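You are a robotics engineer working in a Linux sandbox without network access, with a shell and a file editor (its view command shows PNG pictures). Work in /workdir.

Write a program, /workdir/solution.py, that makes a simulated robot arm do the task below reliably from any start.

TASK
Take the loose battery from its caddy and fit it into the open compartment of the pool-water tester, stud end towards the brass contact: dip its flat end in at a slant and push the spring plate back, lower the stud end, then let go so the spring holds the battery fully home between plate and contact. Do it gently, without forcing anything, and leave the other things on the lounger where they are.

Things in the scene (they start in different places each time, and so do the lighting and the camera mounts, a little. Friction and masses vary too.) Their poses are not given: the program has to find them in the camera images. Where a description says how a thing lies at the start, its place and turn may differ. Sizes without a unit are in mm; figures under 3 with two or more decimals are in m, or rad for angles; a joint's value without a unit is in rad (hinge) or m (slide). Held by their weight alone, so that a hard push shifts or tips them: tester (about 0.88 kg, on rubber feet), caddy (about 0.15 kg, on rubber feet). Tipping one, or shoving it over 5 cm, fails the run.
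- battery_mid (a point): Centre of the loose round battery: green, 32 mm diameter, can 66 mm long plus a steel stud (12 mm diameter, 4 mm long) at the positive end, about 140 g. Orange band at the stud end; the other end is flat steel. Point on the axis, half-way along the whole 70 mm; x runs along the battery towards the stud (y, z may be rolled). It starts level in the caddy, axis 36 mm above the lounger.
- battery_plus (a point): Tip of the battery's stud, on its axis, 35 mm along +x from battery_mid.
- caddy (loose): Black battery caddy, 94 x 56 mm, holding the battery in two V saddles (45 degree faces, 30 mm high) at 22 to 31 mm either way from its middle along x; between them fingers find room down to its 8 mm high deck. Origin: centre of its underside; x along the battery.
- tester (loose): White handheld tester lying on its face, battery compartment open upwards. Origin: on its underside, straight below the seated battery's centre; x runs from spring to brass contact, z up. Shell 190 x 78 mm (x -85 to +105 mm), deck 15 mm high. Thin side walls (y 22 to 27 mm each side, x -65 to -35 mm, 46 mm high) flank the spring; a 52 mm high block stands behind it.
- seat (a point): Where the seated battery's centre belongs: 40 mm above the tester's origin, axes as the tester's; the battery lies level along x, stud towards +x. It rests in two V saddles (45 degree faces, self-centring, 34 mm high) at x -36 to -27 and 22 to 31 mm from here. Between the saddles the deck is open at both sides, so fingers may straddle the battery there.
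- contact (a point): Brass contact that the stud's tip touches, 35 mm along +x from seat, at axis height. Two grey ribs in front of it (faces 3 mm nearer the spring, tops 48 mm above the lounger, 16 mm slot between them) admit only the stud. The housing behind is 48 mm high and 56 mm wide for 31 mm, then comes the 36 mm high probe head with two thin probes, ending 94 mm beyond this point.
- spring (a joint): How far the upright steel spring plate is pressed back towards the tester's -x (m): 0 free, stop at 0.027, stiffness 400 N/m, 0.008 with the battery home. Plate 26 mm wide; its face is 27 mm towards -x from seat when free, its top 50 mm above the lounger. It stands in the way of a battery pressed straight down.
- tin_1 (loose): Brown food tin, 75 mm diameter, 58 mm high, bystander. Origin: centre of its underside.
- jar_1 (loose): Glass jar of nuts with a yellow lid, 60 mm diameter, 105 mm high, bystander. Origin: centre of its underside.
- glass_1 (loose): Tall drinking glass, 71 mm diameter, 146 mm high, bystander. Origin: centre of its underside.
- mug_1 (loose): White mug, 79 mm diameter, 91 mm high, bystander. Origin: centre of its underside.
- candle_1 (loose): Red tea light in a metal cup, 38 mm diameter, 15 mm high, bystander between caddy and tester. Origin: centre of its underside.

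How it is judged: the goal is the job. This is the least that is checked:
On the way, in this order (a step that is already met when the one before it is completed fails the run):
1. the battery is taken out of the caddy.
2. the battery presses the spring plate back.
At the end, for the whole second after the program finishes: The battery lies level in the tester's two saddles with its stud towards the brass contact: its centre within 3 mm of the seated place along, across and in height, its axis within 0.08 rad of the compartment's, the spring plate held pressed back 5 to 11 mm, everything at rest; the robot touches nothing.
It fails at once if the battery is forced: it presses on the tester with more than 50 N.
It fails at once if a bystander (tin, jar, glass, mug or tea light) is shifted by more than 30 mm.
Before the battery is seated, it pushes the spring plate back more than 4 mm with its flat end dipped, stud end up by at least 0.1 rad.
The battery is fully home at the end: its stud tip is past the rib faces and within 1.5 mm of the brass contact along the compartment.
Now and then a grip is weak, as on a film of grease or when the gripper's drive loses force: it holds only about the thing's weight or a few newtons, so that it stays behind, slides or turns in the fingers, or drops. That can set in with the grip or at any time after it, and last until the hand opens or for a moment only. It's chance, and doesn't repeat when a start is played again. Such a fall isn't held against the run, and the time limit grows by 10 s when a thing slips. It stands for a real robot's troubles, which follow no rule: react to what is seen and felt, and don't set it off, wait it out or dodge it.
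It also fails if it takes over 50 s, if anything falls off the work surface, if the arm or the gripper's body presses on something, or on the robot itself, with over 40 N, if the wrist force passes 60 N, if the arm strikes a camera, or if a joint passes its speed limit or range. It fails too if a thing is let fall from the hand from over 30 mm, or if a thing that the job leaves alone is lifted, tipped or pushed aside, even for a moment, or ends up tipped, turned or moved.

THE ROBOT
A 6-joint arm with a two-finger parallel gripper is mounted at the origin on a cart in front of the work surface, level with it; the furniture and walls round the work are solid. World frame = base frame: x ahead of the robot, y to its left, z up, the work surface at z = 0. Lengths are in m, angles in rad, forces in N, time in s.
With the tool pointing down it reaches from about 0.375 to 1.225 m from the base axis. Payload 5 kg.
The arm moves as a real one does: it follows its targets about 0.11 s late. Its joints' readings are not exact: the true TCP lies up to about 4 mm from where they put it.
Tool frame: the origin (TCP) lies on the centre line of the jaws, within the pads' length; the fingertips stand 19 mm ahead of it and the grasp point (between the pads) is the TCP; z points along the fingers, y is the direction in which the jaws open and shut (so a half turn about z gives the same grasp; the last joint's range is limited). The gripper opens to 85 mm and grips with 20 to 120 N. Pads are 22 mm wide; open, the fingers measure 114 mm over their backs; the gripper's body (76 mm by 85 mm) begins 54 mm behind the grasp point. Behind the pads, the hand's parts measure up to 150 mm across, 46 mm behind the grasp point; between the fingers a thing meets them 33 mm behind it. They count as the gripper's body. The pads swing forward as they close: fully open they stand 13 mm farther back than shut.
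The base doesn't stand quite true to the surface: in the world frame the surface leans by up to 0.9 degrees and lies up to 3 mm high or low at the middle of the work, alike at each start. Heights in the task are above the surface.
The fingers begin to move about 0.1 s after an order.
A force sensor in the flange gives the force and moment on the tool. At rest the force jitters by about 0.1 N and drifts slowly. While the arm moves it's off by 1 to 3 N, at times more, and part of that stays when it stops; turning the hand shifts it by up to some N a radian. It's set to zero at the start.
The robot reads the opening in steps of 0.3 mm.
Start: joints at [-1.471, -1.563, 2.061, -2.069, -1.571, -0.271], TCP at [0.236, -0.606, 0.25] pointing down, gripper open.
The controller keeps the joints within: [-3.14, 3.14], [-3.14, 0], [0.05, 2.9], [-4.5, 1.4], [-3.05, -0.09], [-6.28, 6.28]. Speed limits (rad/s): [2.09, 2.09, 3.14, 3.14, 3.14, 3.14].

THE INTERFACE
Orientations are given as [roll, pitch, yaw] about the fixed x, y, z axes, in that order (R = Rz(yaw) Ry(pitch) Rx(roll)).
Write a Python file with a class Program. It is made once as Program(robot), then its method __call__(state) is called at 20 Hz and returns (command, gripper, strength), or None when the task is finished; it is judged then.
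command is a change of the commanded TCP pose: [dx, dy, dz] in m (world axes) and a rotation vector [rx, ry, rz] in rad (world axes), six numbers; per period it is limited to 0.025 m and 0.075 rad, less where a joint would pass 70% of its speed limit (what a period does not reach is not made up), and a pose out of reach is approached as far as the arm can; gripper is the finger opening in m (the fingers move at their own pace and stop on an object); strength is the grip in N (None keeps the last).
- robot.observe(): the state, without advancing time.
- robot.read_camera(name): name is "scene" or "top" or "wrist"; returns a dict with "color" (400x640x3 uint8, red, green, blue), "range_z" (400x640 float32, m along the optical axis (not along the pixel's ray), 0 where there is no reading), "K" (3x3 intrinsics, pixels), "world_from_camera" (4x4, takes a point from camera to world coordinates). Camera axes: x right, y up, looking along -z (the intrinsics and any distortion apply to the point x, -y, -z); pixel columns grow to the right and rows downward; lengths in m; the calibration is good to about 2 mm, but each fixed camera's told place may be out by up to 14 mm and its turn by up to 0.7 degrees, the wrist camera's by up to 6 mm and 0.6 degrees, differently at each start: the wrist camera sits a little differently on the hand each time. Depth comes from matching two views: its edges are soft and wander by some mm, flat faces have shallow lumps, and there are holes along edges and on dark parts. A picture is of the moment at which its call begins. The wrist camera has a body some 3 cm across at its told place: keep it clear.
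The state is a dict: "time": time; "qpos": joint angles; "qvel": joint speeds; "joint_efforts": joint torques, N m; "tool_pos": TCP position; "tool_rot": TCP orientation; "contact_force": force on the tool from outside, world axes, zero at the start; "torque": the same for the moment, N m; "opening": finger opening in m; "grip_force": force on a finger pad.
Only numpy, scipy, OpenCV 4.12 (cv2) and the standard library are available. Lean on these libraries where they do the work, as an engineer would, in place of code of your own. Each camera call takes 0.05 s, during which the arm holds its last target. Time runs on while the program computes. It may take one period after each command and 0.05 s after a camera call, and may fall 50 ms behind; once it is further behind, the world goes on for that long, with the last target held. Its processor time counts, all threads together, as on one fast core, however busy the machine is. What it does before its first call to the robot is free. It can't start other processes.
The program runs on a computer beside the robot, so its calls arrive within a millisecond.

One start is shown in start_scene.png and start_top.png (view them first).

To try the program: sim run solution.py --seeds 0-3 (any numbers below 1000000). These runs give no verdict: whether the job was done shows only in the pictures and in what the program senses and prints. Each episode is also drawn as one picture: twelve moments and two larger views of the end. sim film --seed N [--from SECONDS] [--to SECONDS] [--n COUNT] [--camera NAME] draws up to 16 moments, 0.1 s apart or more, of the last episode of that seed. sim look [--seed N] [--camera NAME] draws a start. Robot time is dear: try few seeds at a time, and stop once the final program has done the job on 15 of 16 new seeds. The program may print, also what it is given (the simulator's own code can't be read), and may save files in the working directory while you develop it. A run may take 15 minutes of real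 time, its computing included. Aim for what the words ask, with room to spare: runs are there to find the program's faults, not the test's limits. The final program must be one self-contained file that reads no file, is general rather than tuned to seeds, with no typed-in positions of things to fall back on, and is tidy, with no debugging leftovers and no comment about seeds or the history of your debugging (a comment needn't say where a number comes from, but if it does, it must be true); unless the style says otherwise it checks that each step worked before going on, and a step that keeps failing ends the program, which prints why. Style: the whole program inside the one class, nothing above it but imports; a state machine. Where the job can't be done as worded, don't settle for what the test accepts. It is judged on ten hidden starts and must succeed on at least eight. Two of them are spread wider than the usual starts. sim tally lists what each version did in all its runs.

View /workdir/start_scene.png

View /workdir/start_top.png

```bash
cd /workdir; ls -la; sim --help; nproc; python3 -c "import scipy,cv2,numpy;print(scipy.__version__,numpy.__version__)"; python3 -c "import matplotlib"
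```

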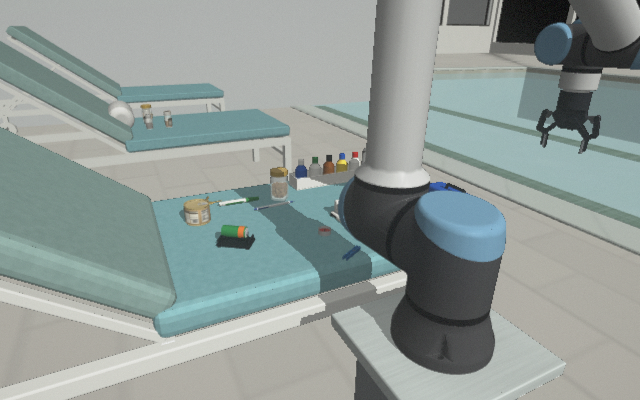

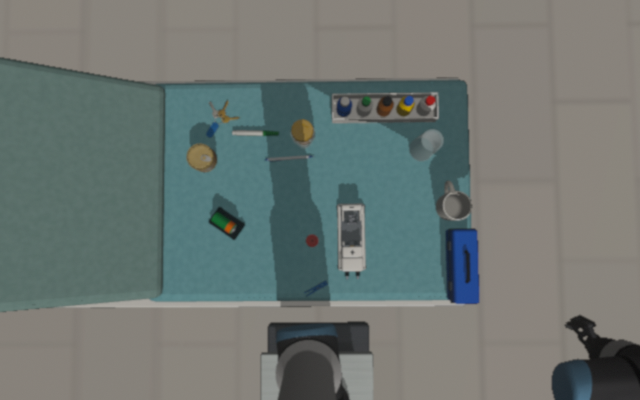

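```text
total 608
drwxr-xr-x  3 agent agent   4096 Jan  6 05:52 .
drwxr-xr-x 23 root  root    4096 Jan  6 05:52 ..
drwxr-xr-x  2 agent agent   4096 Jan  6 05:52 pics
-rw-r--r--  1 agent agent 373008 Jan  1  1970 start_scene.png
-rw-r--r--  1 agent agent 233007 Jan  1  1970 start_top.png
usage: sim [-h] {run,look,film,tally} ...

positional arguments:
  {run,look,film,tally}

options:
  -h, --help            show this help message and exit
4
1.16.1 2.3.5
Traceback (most recent call last):
  File "<string>", line 1, in <module>
    import matplotlib
ModuleNotFoundError: No module named 'matplotlib'
```

```bash
cd /workdir; for c in run look film tally; do sim $c --help; done; ls pics; sim tally
```

```text
usage: sim run [-h] [--seeds SEEDS] [--film] program

positional arguments:
  program

options:
  -h, --help     show this help message and exit
  --seeds SEEDS
  --film
usage: sim look [-h] [--seed SEED] [--camera CAMERA]

options:
  -h, --help       show this help message and exit
  --seed SEED
  --camera CAMERA
usage: sim film [-h] [--seed SEED] [--from START] [--to STOP] [--n N]
                [--camera CAMERA]

options:
  -h, --help       show this help message and exit
  --seed SEED
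  --from START
  --to STOP
  --n N
  --camera CAMERA
usage: sim tally [-h] [program]

positional arguments:
  program

options:
  -h, --help  show this help message and exit
no runs yet
```

```bash
cd /workdir; for s in 1 2 3 4 5 6; do sim look --seed $s --camera top; done; sim look --seed 1 --camera wrist; ls pics
```

```text
picture: /workdir/pics/look_1.png
picture: /workdir/pics/look_2.png
picture: /workdir/pics/look_3.png
picture: /workdir/pics/look_4.png
picture: /workdir/pics/look_5.png
picture: /workdir/pics/look_6.png
picture: /workdir/pics/look_7.png
look_1.png
look_2.png
look_3.png
look_4.png
look_5.png
look_6.png
look_7.png
```

```bash
cd /workdir; python3 -c "
import cv2,numpy as np
I=[cv2.imread(f'pics/look_{i}.png') for i in range(1,7)]
print(I[0].shape)
cv2.imwrite('m.png',np.vstack([np.hstack(I[i:i+2]) for i in (0,2,4)]))"
```

View /workdir/m.png

View /workdir/pics/look_7.png

```text
(400, 640, 3)
```

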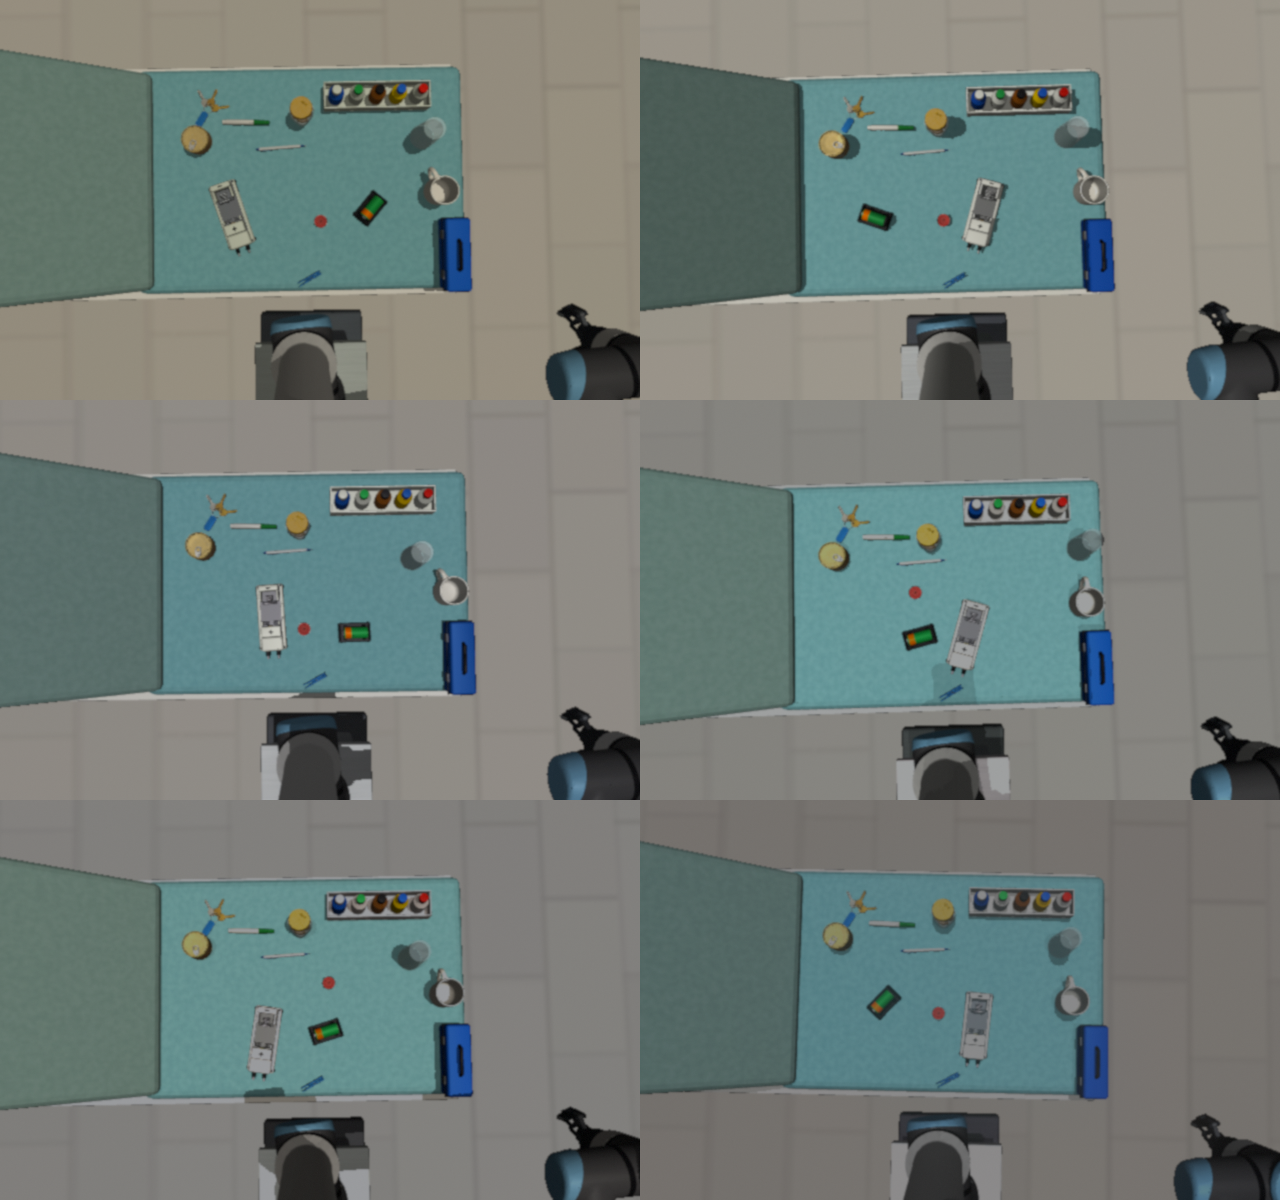

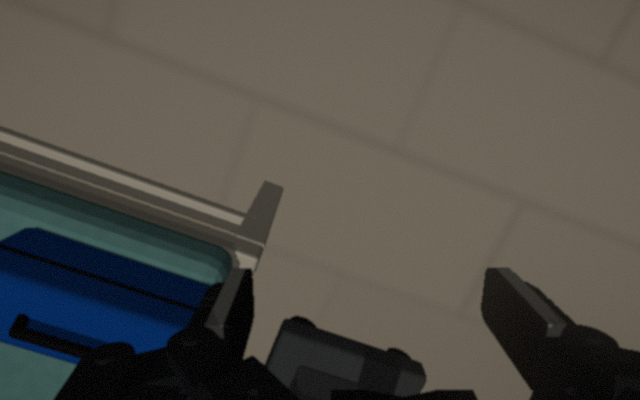

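```bash
cd /workdir; mkdir -p d; cat > p0.py <<'E'
import numpy as np, pickle, time
class Program:
    def __init__(s, robot):
        s.r=robot
        d={n:robot.read_camera(n) for n in ('top','scene','wrist')}
        d['s']=robot.observe()
        pickle.dump(d,open('d/p0_%d.pkl'%int(time.time()*1000),'wb'))
        print(d['s'])
        for n in ('top','scene','wrist'): print(d[n]['K'],d[n]['world_from_camera'])
    def __call__(s,st): return None
E
sim run p0.py --seeds 0-1; ls d
```

```text
seed 0: ran (1.45 s)
  peaks (forces smoothed over 0.04 s; joint_speed as a share of its limit): {'wrist_N': 0.02, 'joint_speed': 0.0}
  printed:
    {'time': 0.15, 'qpos': array([-1.47100471, -1.56330056,  2.06120758, -2.06879419, -1.57080473,
           -0.27098682]), 'qvel': array([-5.02323302e-04, -4.15223539e-04, -7.78583091e-04,  3.46533933e-04,
           -2.92648942e-04,  4.76147113e-05]), 'joint_efforts': array([ 3.66915254e-01, -4.29221199e+01, -4.12300628e+01, -4.10426712e+00,
           -8.33119992e-03, -3.53986868e-03]), 'tool_pos': array([ 0.23552699, -0.60584044,  0.25034109]), 'tool_rot': array([ 3.14156024e+00, -8.52825018e-05, -1.20001789e+00]), 'contact_force': array([-0.03695391,  0.16571265, -0.14197267]), 'torque': array([ 0.00769539, -0.00261583, -0.00229897]), 'grip_force': 0.0, 'opening': 0.085408}
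    [[476.57070419   0.         316.94336166]
     [  0.         476.57070419 198.78187717]
     [  0.           0.           1.        ]] [[-0.0030007   0.99879246 -0.04903695  0.52607294]
     [-0.9999361  -0.00246244  0.0110334   0.01405965]
     [ 0.01089933  0.04906692  0.99873602  1.37222447]
     [ 0.          0.          0.          1.        ]]
    [[399.30480832   0.         316.63816794]
     [  0.         399.30480832 198.29759205]
     [  0.           0.           1.        ]] [[-0.46022711  0.33044811 -0.82401156 -0.43444452]
     [-0.88754978 -0.19334045  0.4181804   0.45961651]
     [-0.02112785  0.92380924  0.38226967  0.50705523]
     [ 0.          0.          0.          1.        ]]
    [[387.21782189   0.         321.04375568]
     [  0.         387.21782189 194.95708553]
     [  0.           0.           1.        ]] [[-9.32039632e-01  3.47219405e-01  1.03637881e-01  2.81004652e-01]
     [-3.62355818e-01 -8.93594278e-01 -2.64929287e-01 -6.64339995e-01]
     [ 6.21628045e-04 -2.84478384e-01  9.58682253e-01  3.73665501e-01]
     [ 0.00000000e+00  0.00000000e+00  0.00000000e+00  1.00000000e+00]]
seed 1: ran (1.45 s)
  peaks (forces smoothed over 0.04 s; joint_speed as a share of its limit): {'wrist_N': 0.02, 'joint_speed': 0.0}
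  printed:
    {'time': 0.15, 'qpos': array([-1.47100121, -1.56329912,  2.06119869, -2.06879248, -1.57081572,
           -0.27100084]), 'qvel': array([-0.0010291 , -0.00051567, -0.00032198, -0.00033966, -0.00096253,
            0.00060038]), 'joint_efforts': array([ 3.51271254e-01, -4.29302232e+01, -4.12211978e+01, -4.10381743e+00,
           -5.17828632e-03,  7.20436400e-03]), 'tool_pos': array([ 0.23552659, -0.60584436,  0.25034551]), 'tool_rot': array([ 3.14154811e+00, -8.78637204e-05, -1.20000036e+00]), 'contact_force': array([ 0.15076817, -0.01312087, -0.01189059]), 'torque': array([-0.00020844,  0.00223367, -0.00233799]), 'grip_force': 0.0, 'opening': 0.085408}
    [[476.57070419   0.         316.94336166]
     [  0.         476.57070419 198.78187717]
     [  0.           0.           1.        ]] [[-0.01902916  0.99950168 -0.02518505  0.51596137]
     [-0.99975973 -0.01874789  0.01135759  0.00627972]
     [ 0.01087976  0.02539512  0.99961829  1.36146087]
     [ 0.          0.          0.          1.        ]]
    [[399.30480832   0.         316.63816794]
     [  0.         399.30480832 198.29759205]
     [  0.           0.           1.        ]] [[-4.28932023e-01  3.41115202e-01 -8.36455461e-01 -4.14809471e-01]
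     [-9.03336770e-01 -1.61962652e-01  3.97178524e-01  4.80286644e-01]
     [ 9.08757123e-06  9.25963562e-01  3.77612873e-01  5.01865065e-01]
     [ 0.00000000e+00  0.00000000e+00  0.00000000e+00  1.00000000e+00]]
    [[387.21782189   0.         321.04375568]
     [  0.         387.21782189 194.95708553]
     [  0.           0.           1.        ]] [[-9.32039632e-01  3.47219405e-01  1.03637881e-01  2.81006625e-01]
     [-3.62355818e-01 -8.93594278e-01 -2.64929287e-01 -6.64339405e-01]
     [ 6.21628045e-04 -2.84478384e-01  9.58682253e-01  3.73664256e-01]
     [ 0.00000000e+00  0.00000000e+00  0.00000000e+00  1.00000000e+00]]
2 run
p0_1799214819916.pkl
p0_1799214820452.pkl
```

```bash
cd /workdir; cat > v.py <<'E'
import numpy as np,cv2,pickle,glob
def cloud(c):
    z=c['range_z'];K=c['K'];v,u=np.mgrid[:400,:640]
    P=np.stack([(u-K[0,2])/K[0,0]*z,-(v-K[1,2])/K[1,1]*z,-z],-1)
    T=c['world_from_camera'];return P@T[:3,:3].T+T[:3,3]
def hm(c,lo=-.01,hi=.07):
    h=cloud(c)[...,2];im=cv2.applyColorMap(np.uint8(np.clip((h-lo)/(hi-lo),0,1)*255),cv2.COLORMAP_TURBO);im[c['range_z']==0]=0;return im
E
python3 -c "
from v import *
d=pickle.load(open(sorted(glob.glob('d/p0*'))[0],'rb'))
t=d['top'];w=d['wrist']
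a=np.hstack([t['color'][...,::-1],hm(t)])
c=lambda i:cv2.resize(i[150:310,180:436],(640,400),interpolation=cv2.INTER_NEAREST)
cv2.imwrite('m.png',np.vstack([a,np.hstack([c(t['color'][...,::-1]),c(hm(t))]),np.hstack([w['color'][...,::-1],hm(w,0,.33)])]))
print(w['range_z'][w['range_z']>0].min(), list(w))
"
```

View /workdir/m.png

```text
0.07077795 ['color', 'range_z', 'K', 'world_from_camera']
```

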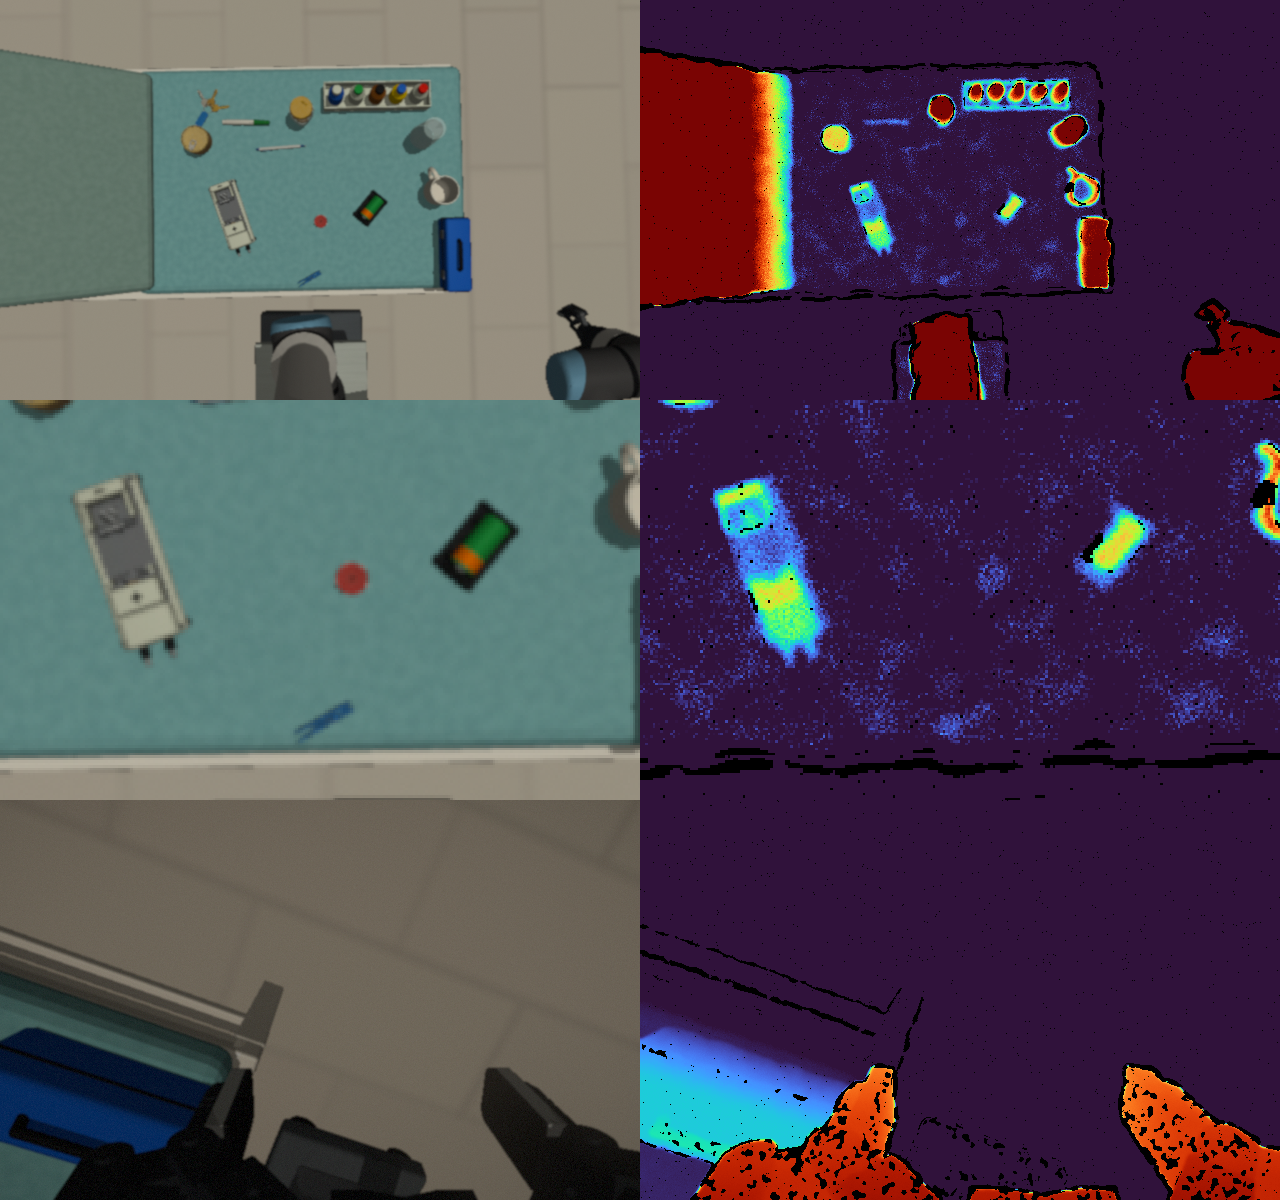

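```bash
cd /workdir; cat > p1.py <<'E'
import numpy as np, pickle, time, cv2
from scipy.spatial.transform import Rotation as Ro
def cloud(c):
    z=c['range_z'];K=c['K'];v,u=np.mgrid[:400,:640]
    P=np.stack([(u-K[0,2])/K[0,0]*z,-(v-K[1,2])/K[1,1]*z,-z],-1)
    T=c['world_from_camera'];return P@T[:3,:3].T+T[:3,3]
def down(y,t=0): return Ro.from_euler('z',y)*Ro.from_euler('y',-t)*Ro.from_euler('x',np.pi)
class Program:
    def __init__(s, robot):
        s.r=robot; s.g=s.run(); s.D=[]; s.o=.085; s.log=[]
    def __call__(s,st):
        s.s=st; s.log.append(st)
        return next(s.g,None)
    def snap(s,n,c='wrist'):
        st=s.r.observe(); s.D.append((n,s.r.read_camera(c),st)); return s.D[-1][1]
    def wait(s,n):
        for i in range(n): yield np.zeros(6),s.o,60
    def move(s,p,R,v=.3):
        p0=s.s['tool_pos'];R0=Ro.from_euler('xyz',s.s['tool_rot'])
        d=np.r_[p-p0,(R*R0.inv()).as_rotvec()]
        n=int(max(np.linalg.norm(d[:3])/v,np.linalg.norm(d[3:])/.9,.4)*20)
        u=np.linspace(0,1,n+1);u=u*u*(3-2*u)
        for k in np.diff(u): yield d*k,s.o,60
        yield from s.wait(8)
        print('err',np.round((p-s.s['tool_pos'])*1e3,2),np.round((R*Ro.from_euler('xyz',s.s['tool_rot']).inv()).as_rotvec(),4),s.s['contact_force'].round(2),s.s['time'])
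    def run(s):
        c=s.snap('top','top');P=cloud(c);h=cv2.cvtColor(c['color'],cv2.COLOR_RGB2HSV)
        roi=(P[...,0]>.3)&(P[...,0]<.66)&(abs(P[...,1])<.35)&(c['range_z']>0)&(P[...,2]>0)&(P[...,2]<.07)
        def big(m):
            n,l,st,_=cv2.connectedComponentsWithStats(np.uint8(m));return l==1+st[1:,4].argmax()
        g=big(roi&(h[...,0]>50)&(h[...,0]<80)&(h[...,1]>150))
        pg=P[g].mean(0);o=roi&(h[...,0]<25)&(h[...,1]>150)&(np.linalg.norm(P-pg,axis=-1)<.05)
        po=P[o].mean(0);by=np.arctan2(*(po-pg)[1::-1]);pb=pg*.72+po*.28
        t=P[big(roi&(h[...,1]<60))][:,:2];pt=t.mean(0);a=np.linalg.svd(t-pt,full_matrices=0)[2][0];a*=-np.sign(a[0]);ty=np.arctan2(a[1],a[0]);pt=pt-.01*a
        print(pb,by,pt,ty)
        yield from s.move(np.r_[pt,.2],down(ty+np.pi));s.snap('t_far')
        yield from s.move(np.r_[pt,.11],down(ty+np.pi));s.snap('t_near')
        yield from s.move(np.r_[pt,.11],down(ty+np.pi/2));s.snap('t_side')
        yield from s.move(np.r_[pt,.11],down(ty));s.snap('t_rev')
        yield from s.move(np.r_[pt,.11],down(ty,.29));s.snap('t_rev_tilt')
        yield from s.move(np.r_[pb[:2],.12],down(by));c=s.snap('b')
        P=cloud(c);h=cv2.cvtColor(c['color'],cv2.COLOR_RGB2HSV)
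        m=(c['range_z']>0)&(h[...,1]>150)&(h[...,0]<80)&(P[...,2]>.04)&(np.linalg.norm(P[...,:2]-pb[:2],axis=-1)<.06)
        t=P[m][:,:2];pb=t.mean(0);a=np.linalg.svd(t-pb,full_matrices=0)[2][0];a*=np.sign(a@[np.cos(by),np.sin(by)]);by=np.arctan2(a[1],a[0])
        yield from s.move(np.r_[pb[:2],.039],down(by),.15);s.snap('b_low')
        s.o=0.0;yield from s.wait(25);s.snap('b_grip');print(s.s)
        yield from s.move(np.r_[pb[:2],.11],down(by),.15);s.snap('b_up')
        yield from s.move(np.r_[pt,.11],down(ty));s.snap('tb')
        yield from s.move(np.r_[pt,.085],down(ty,.35));s.snap('tb_tilt');s.snap('top2','top');s.snap('scene','scene')
        pickle.dump((s.D,s.log),open('d/p1_%d.pkl'%int(time.time()*1000),'wb'))
E
sim run p1.py --seeds 0-1; python3 -c "
from v import *
D,L=pickle.load(open(sorted(glob.glob('d/p1*'))[0],'rb'))
r=[np.hstack([c['color'][...,::-1],hm(c,-.005,.06 if i<7 else .14)]) for i,(n,c,s) in enumerate(D)]
cv2.imwrite('m.png',np.vstack([r[i] for i in (1,2,4,5)]));cv2.imwrite('m2.png',np.vstack([r[i] for i in (6,8,10,11)]))"
```

View /workdir/m.png

View /workdir/m2.png

```text
seed 0: ran (19.1 s)
  peaks (forces smoothed over 0.04 s; joint_speed as a share of its limit): {'wrist_N': 30.54, 'joint_speed': 0.44}
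  printed:
    [0.60053004 0.24245701 0.04662939] -2.3414845655105827 [ 0.49154796 -0.1758522 ] 2.7855605033338158
    err [-0. -0. -0.] [ 0.  0. -0.] [-8.53 -2.31 -0.23] 2.1
    err [ 0.01 -0.01  0.02] [-0.0001 -0.0001  0.    ] [-8.74 -1.91  0.09] 2.95
    err [-0.01  0.01 -0.01] [ 0.0001 -0.0001 -0.    ] [ 6.24 -3.92  0.07] 5.1
    err [-0.  0. -0.] [ 0. -0. -0.] [  4.08 -18.69   0.28] 7.25
    err [-0.03  0.01  0.02] [0.     0.0001 0.    ] [  4.34 -18.    -1.99] 8.1
    err [ 0.03 -0.01 -0.01] [ 0.0001 -0.0001  0.    ] [ 8.3  -8.43  0.36] 9.95
    err [-0.01  0.01  0.  ] [-0.     -0.      0.0001] [-0.13  0.48  0.47] 11.65
    {'time': 12.95, 'qpos': array([ 0.12032416, -1.30925506,  2.25339337, -2.5164471 , -1.57071465,
            1.32579645]), 'qvel': array([-4.21057108e-04,  1.68040655e-05,  6.69207702e-05,  2.07153388e-04,
            8.83396111e-04, -6.08300432e-05]), 'joint_efforts': array([ -2.06090697, -39.35937778, -25.87531858,  -4.27159239,
            -0.14996417,  -0.2171709 ]), 'tool_pos': array([0.58844446, 0.24643729, 0.03987989]), 'tool_rot': array([-3.14010556e+00, -2.87619599e-04, -1.20547244e+00]), 'contact_force': array([-12.5452353 ,  -0.17077967,  26.66787014]), 'torque': array([-0.23205698,  3.40394226, -0.23149403]), 'grip_force': 59.586376547813416, 'opening': 0.068}
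    err [0.54 0.2  0.95] [ 0.0003 -0.0016  0.0001] [ 0.25 -0.07 -1.72] 13.85
    err [-0.01 -0.06  0.  ] [ 0.     -0.0002 -0.    ] [  4.91 -18.15  -0.86] 16.8
    err [-0.03  0.02 -0.  ] [0.0001 0.0001 0.    ] [  3.44 -19.09  -4.34] 17.65
seed 1: stopped at 12.61 s: the force at the wrist passed 60 N (12.61 s)
  peaks (forces smoothed over 0.04 s; joint_speed as a share of its limit): {'wrist_N': 60.34, 'joint_speed': 0.52}
  printed:
    [ 0.52517328 -0.16346038  0.02750897] 2.4085385401756625 [0.51455672 0.23561078] -2.785668960763725
    err [0. 0. 0.] [ 0. -0.  0.] [1.46 9.83 0.47] 3.4
    err [ 0.01 -0.   -0.  ] [-0.     -0.0001  0.    ] [ 1.33 10.02  0.02] 4.25
    err [-0.01 -0.   -0.  ] [ 0.0001  0.     -0.    ] [-0.33 -0.02  0.48] 6.4
    err [ 0.  0. -0.] [ 0. -0. -0.] [-10.03   1.87   0.68] 8.55
    err [-0.02 -0.01  0.02] [-0.      0.0001  0.    ] [-8.28  2.25  1.79] 9.4
    err [ 0.03  0.01 -0.01] [-0.0001 -0.0001 -0.    ] [-10.49   9.69  -0.53] 11.15
    err [-0.   -0.01  0.  ] [-0.     -0.      0.0001] [-10.95   5.02   0.47] 12.25
seed 0 drawn, picture: /workdir/pics/film_4_0.png
seed 1 drawn, picture: /workdir/pics/film_4_1.png
2 run
```

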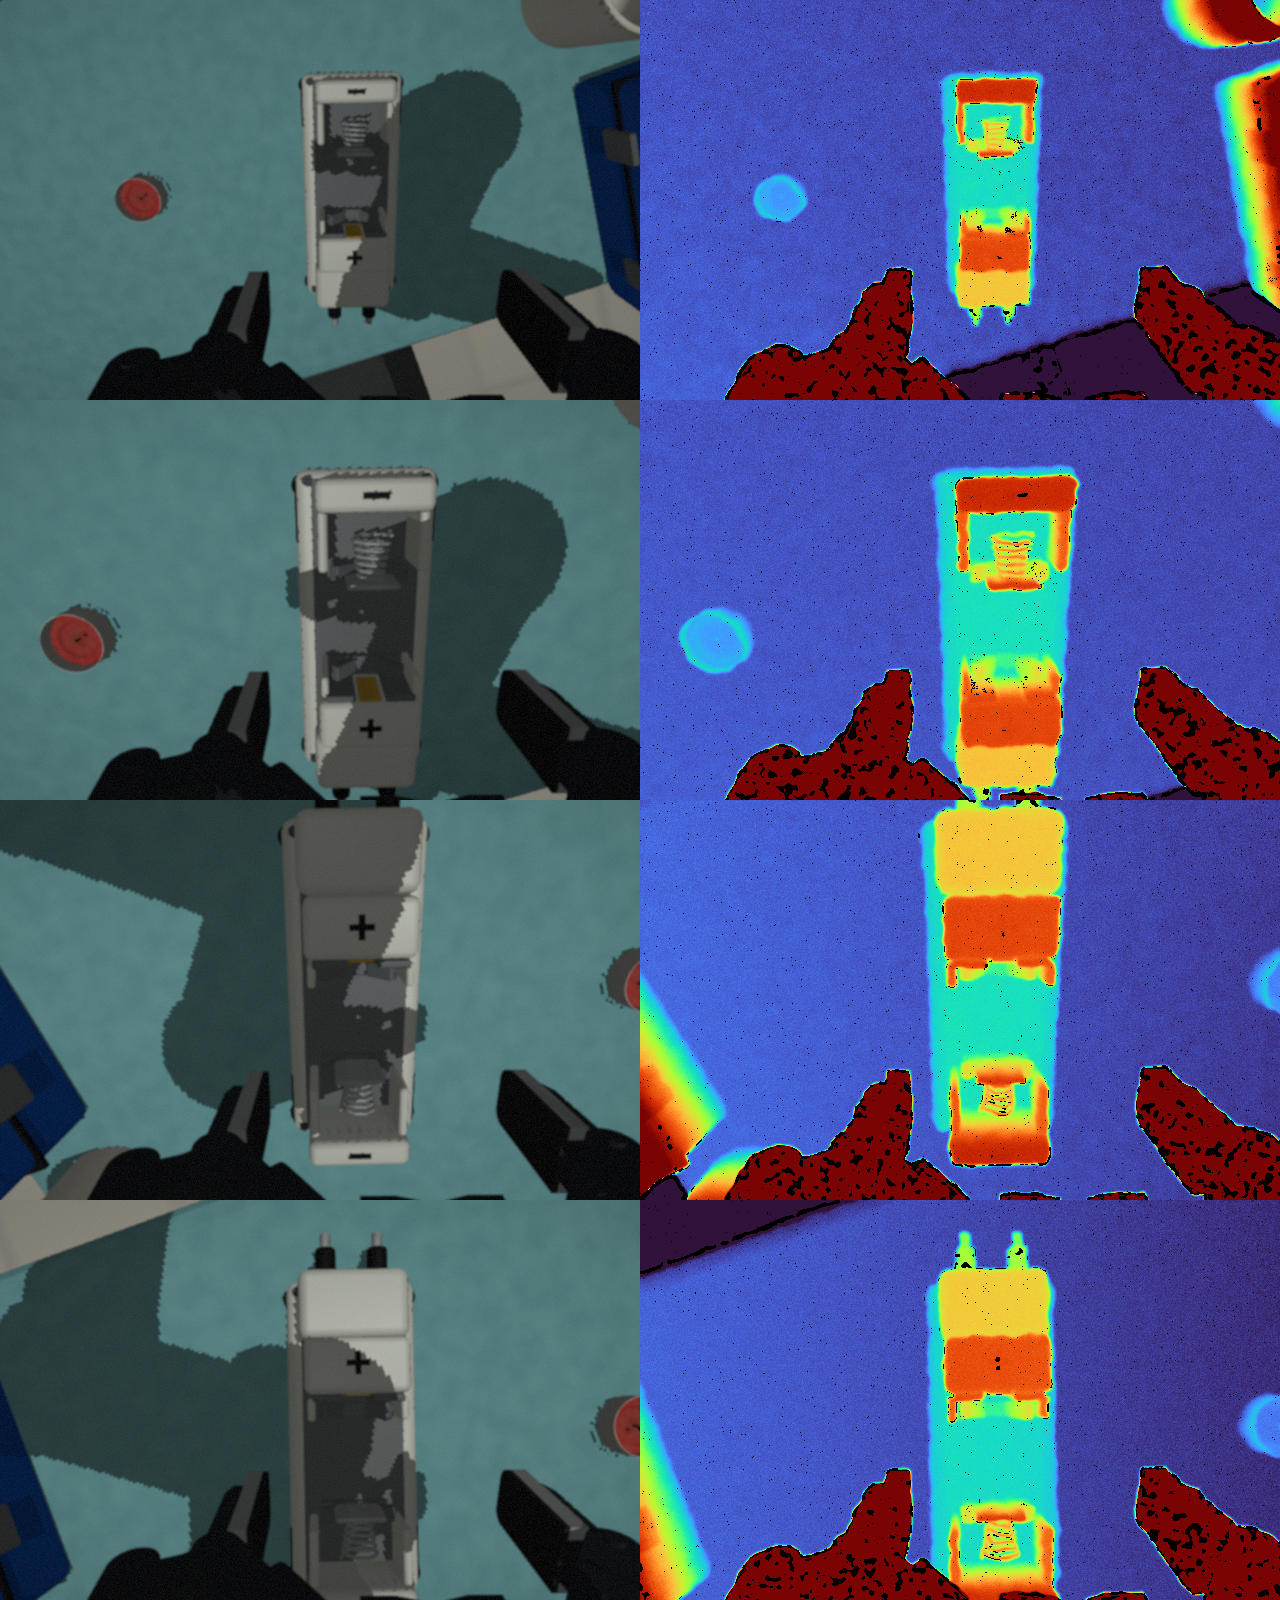

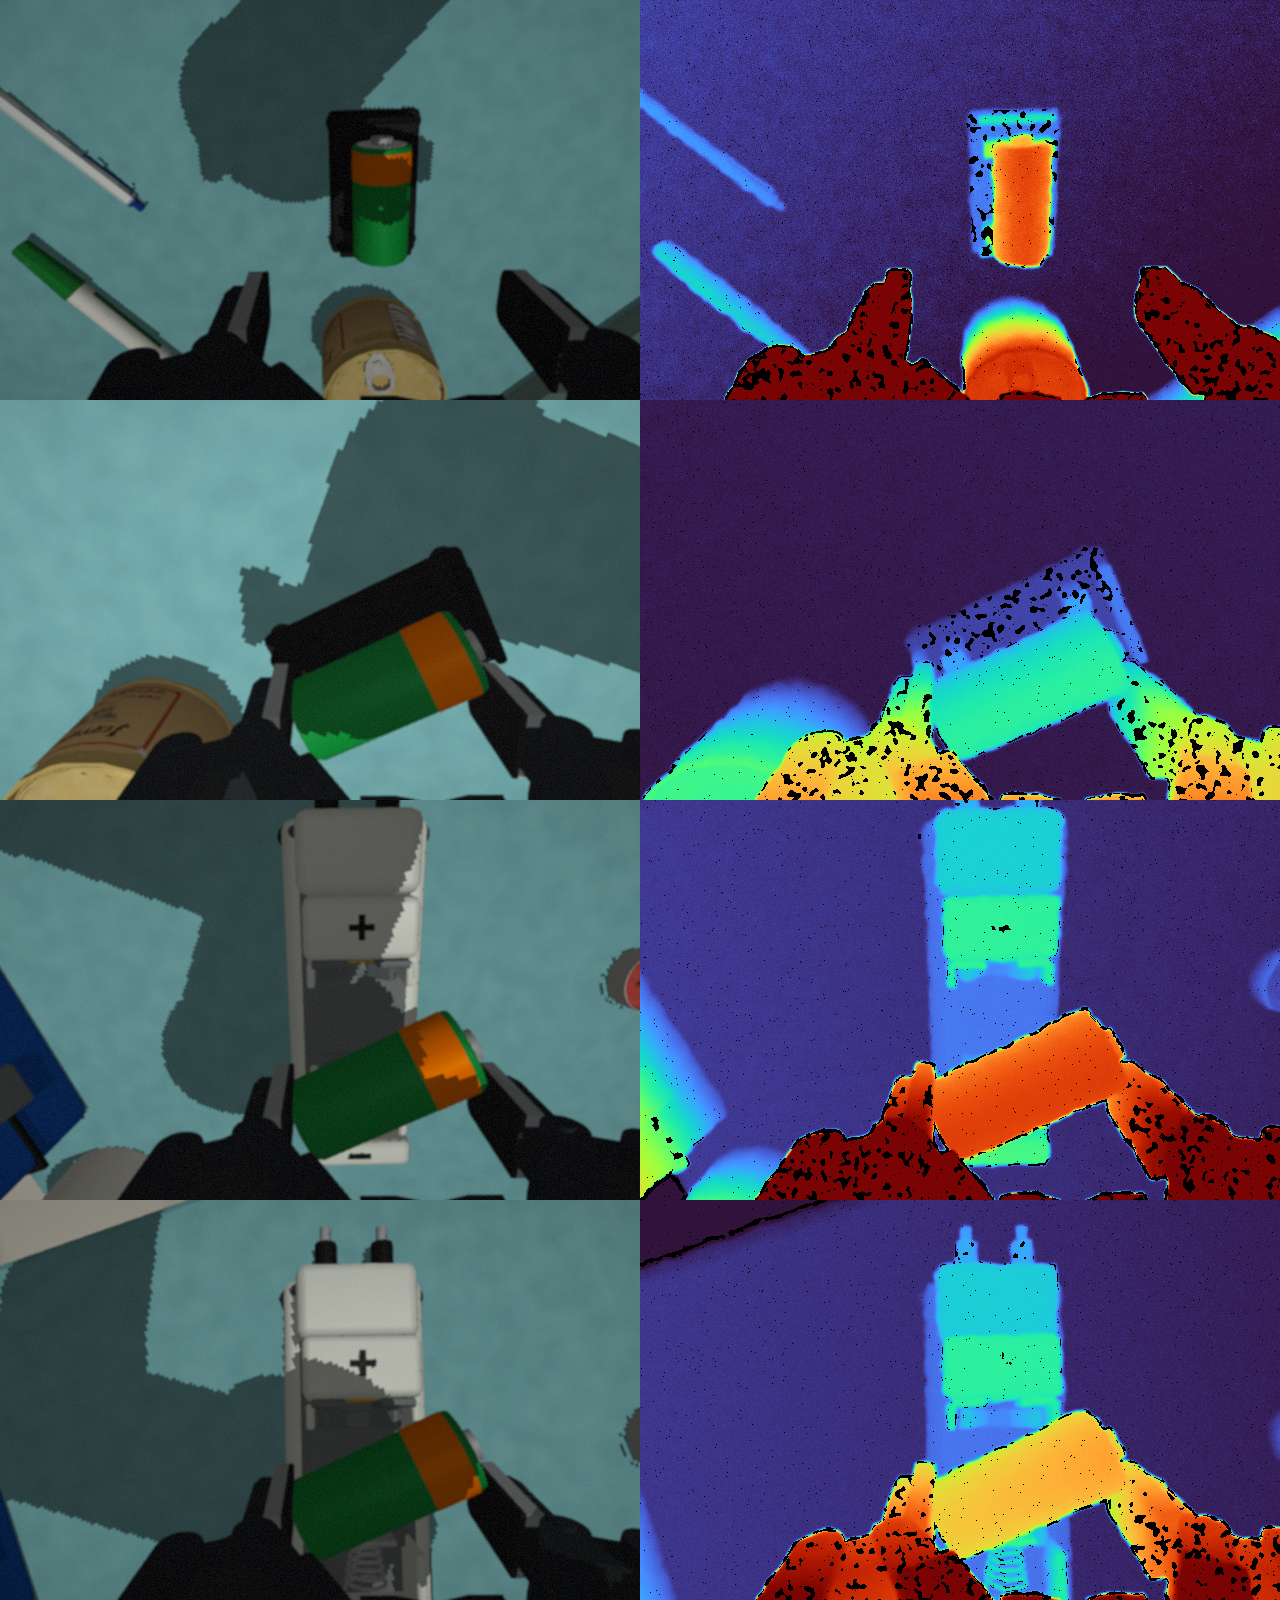

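```bash
cd /workdir; cat > a1.py <<'E'
from v import *
from scipy.spatial.transform import Rotation as Ro
np.set_printoptions(suppress=True,precision=2,linewidth=200)
D,L=pickle.load(open(sorted(glob.glob('d/p1*'))[0],'rb'))
out=[]
for i in (2,3,4,5):
    n,c,s=D[i];P=cloud(c);ok=c['range_z']>0;h=cv2.cvtColor(c['color'],cv2.COLOR_RGB2HSV)
    g=P[ok&(abs(P[...,2])<.012)&(h[...,1]>60)&(h[...,0]>80)&(h[...,0]<100)][::10]
    for k in range(3):
        m=g.mean(0);nn=np.linalg.svd(g-m,full_matrices=False)[2][2];nn*=np.sign(nn[2]);r=(g-m)@nn;g=g[abs(r)<.002]
    H=(P-m)@nn
    print(n,nn*1e3,r.std()*1e3,-(np.array([.49,-.176,0])-m)@nn*1e3)
    dark=ok&(H>.044)&(H<.056)&(h[...,2]<30)
    N,l,st,ce=cv2.connectedComponentsWithStats(np.uint8(dark));mk=[]
    for k in range(1,N):
        if st[k,4]>25: print(' mark',st[k,4],P[l==k].mean(0)*1e3,H[l==k].mean()*1e3);mk.append(P[l==k].mean(0))
    if len(mk)==2:
        mk.sort(key=lambda p:p[0]);a=mk[0]-mk[1];a-=nn*(a@nn);print(np.linalg.norm(a)*1e3,np.arctan2(a[1],a[0]));a/=np.linalg.norm(a)
    else: mk.sort(key=lambda p:p[0])
    R=np.c_[a,np.cross(nn,a),nn];Q=(P-mk[0])@R;Q[...,0]+=.0505;Q[...,2]=H
    q=Q[ok&(H<.07)]*1e3;col=c['color'][ok&(H<.07)][:,::-1];o=np.argsort(q[:,2]);q=q[o];col=col[o]
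    im=np.zeros((360,920,3),np.uint8);im2=im.copy();cm=cv2.applyColorMap(np.uint8(np.clip(q[:,2]/56,0,1)*255)[:,None],cv2.COLORMAP_TURBO)[:,0]
    u=np.int32((q[:,0]+95)*4);v=np.int32((45-q[:,1])*4);k=(u>=0)&(u<918)&(v>=0)&(v<358)
    for du in (0,1):
        for dv in (0,1): im[v[k]+dv,u[k]+du]=cm[k];im2[v[k]+dv,u[k]+du]=np.clip(col[k]*1.5,0,255)
    for x in range(-90,131,10): cv2.putText(im,str(x),((x+95)*4,12),0,.35,(255,255,255));cv2.line(im,((x+95)*4,0),((x+95)*4,25),(255,255,255))
    out.append(np.hstack([im,im2]))
    for nm,(x0,x1,z) in dict(block=(-85,-60,52),house=(30,70,48),head=(62,110,36)).items():
        t=q[(q[:,0]>x0)&(q[:,0]<x1)&(abs(q[:,2]-z)<2.5)&(abs(q[:,1])<40)]
        if len(t)>50: print('  ',nm,np.percentile(t[abs(t[:,1])<20,0],[.5,99.5]),np.percentile(t[:,1],[.5,99.5]),np.median(t[:,2]))
cv2.imwrite('m.png',np.vstack(out))
out=[]
for c,s in [(D[2][1],D[2][2])]+[(d['wrist'],d['s']) for d in [pickle.load(open(f,'rb')) for f in sorted(glob.glob('d/p0*'))]]:
    Q=(cloud(c)-s['tool_pos'])@Ro.from_euler('xyz',s['tool_rot']).as_matrix()*1e3
    q=Q[(c['range_z']>0)&(Q[...,2]<25)]
    im=np.zeros((400,1400,3),np.uint8)
    for a,off in ((1,400),(0,1100)):
        u=np.int32(q[:,a]*5+off);v=np.int32(q[:,2]*5+270);k=(u>0)&(u<1400)&(v>0)&(v<400)&(abs(q[:,a])<(79 if a else 50));im[v[k],u[k]]=np.where(q[k,1:2]>0,(0,255,255),(255,255,0))
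        cv2.line(im,(off,0),(off,400),(0,0,255))
    cv2.line(im,(0,270),(1400,270),(0,0,255));out.append(im)
cv2.imwrite('m2.png',np.vstack(out))
E
python3 a1.py
```

View /workdir/m.png

View /workdir/m2.png

```text
t_near [  1.85  -4.92 999.99] 0.6654413095880286 0.6109770757474828
 mark 34 [ 551.54 -199.65   53.76] 53.374842989446606
 mark 121 [ 433.29 -160.81   50.09] 49.303429781332774
124.4500847996393 2.8244029492692615
   block [-81.24 -66.97] [-23.81  28.45] 52.40844312273113
   house [30.11 63.42] [-26.32  26.54] 48.42327649364674
   head [ 70.87 102.88] [-29.73  27.88] 36.504760157318756
t_side [ -5.71   3.93 999.98] 0.6599380089219424 0.6264885380081808
 mark 142 [ 438.66 -155.22   49.6 ] 49.351476100337045
 mark 51 [ 555.92 -196.8    54.53] 53.448815118210675
124.44795703488013 2.8007244279660717
   block [-80.6  -65.68] [-25.84  27.47] 52.33738625161773
   house [30.4  63.82] [-25.9   27.85] 48.4598251730243
   head [ 69.46 102.85] [-27.57  29.93] 36.427299458130655
t_rev [  3.22  11.49 999.93] 0.6630202399185781 0.6372006919091009
 mark 183 [ 443.96 -160.29   49.92] 49.31032071608271
 mark 462 [ 489.88 -365.54   56.08] 53.256222599697274
 mark 30 [ 561.58 -201.     54.13] 53.43478584069883
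   block [-81.49 -65.55] [-26.54  25.87] 52.27420977470636
   house [31.33 63.92] [-26.24  26.19] 48.45553044051504
   head [ 64.75 103.24] [-28.77  29.34] 36.34398587147956
t_rev_tilt [  3.28  12.24 999.92] 0.6830905108806875 -0.21110554897050218
 mark 77 [ 444.12 -160.41   49.11] 49.36147043871556
 mark 186 [ 487.64 -365.73   54.09] 51.970734903693256
209.92954132713567 1.7795845237081651
   house [30.25 69.71] [-32.09  22.02] 48.496755126356646
   head [62.35 95.46] [-18.33  39.75] 36.40298567485229
```

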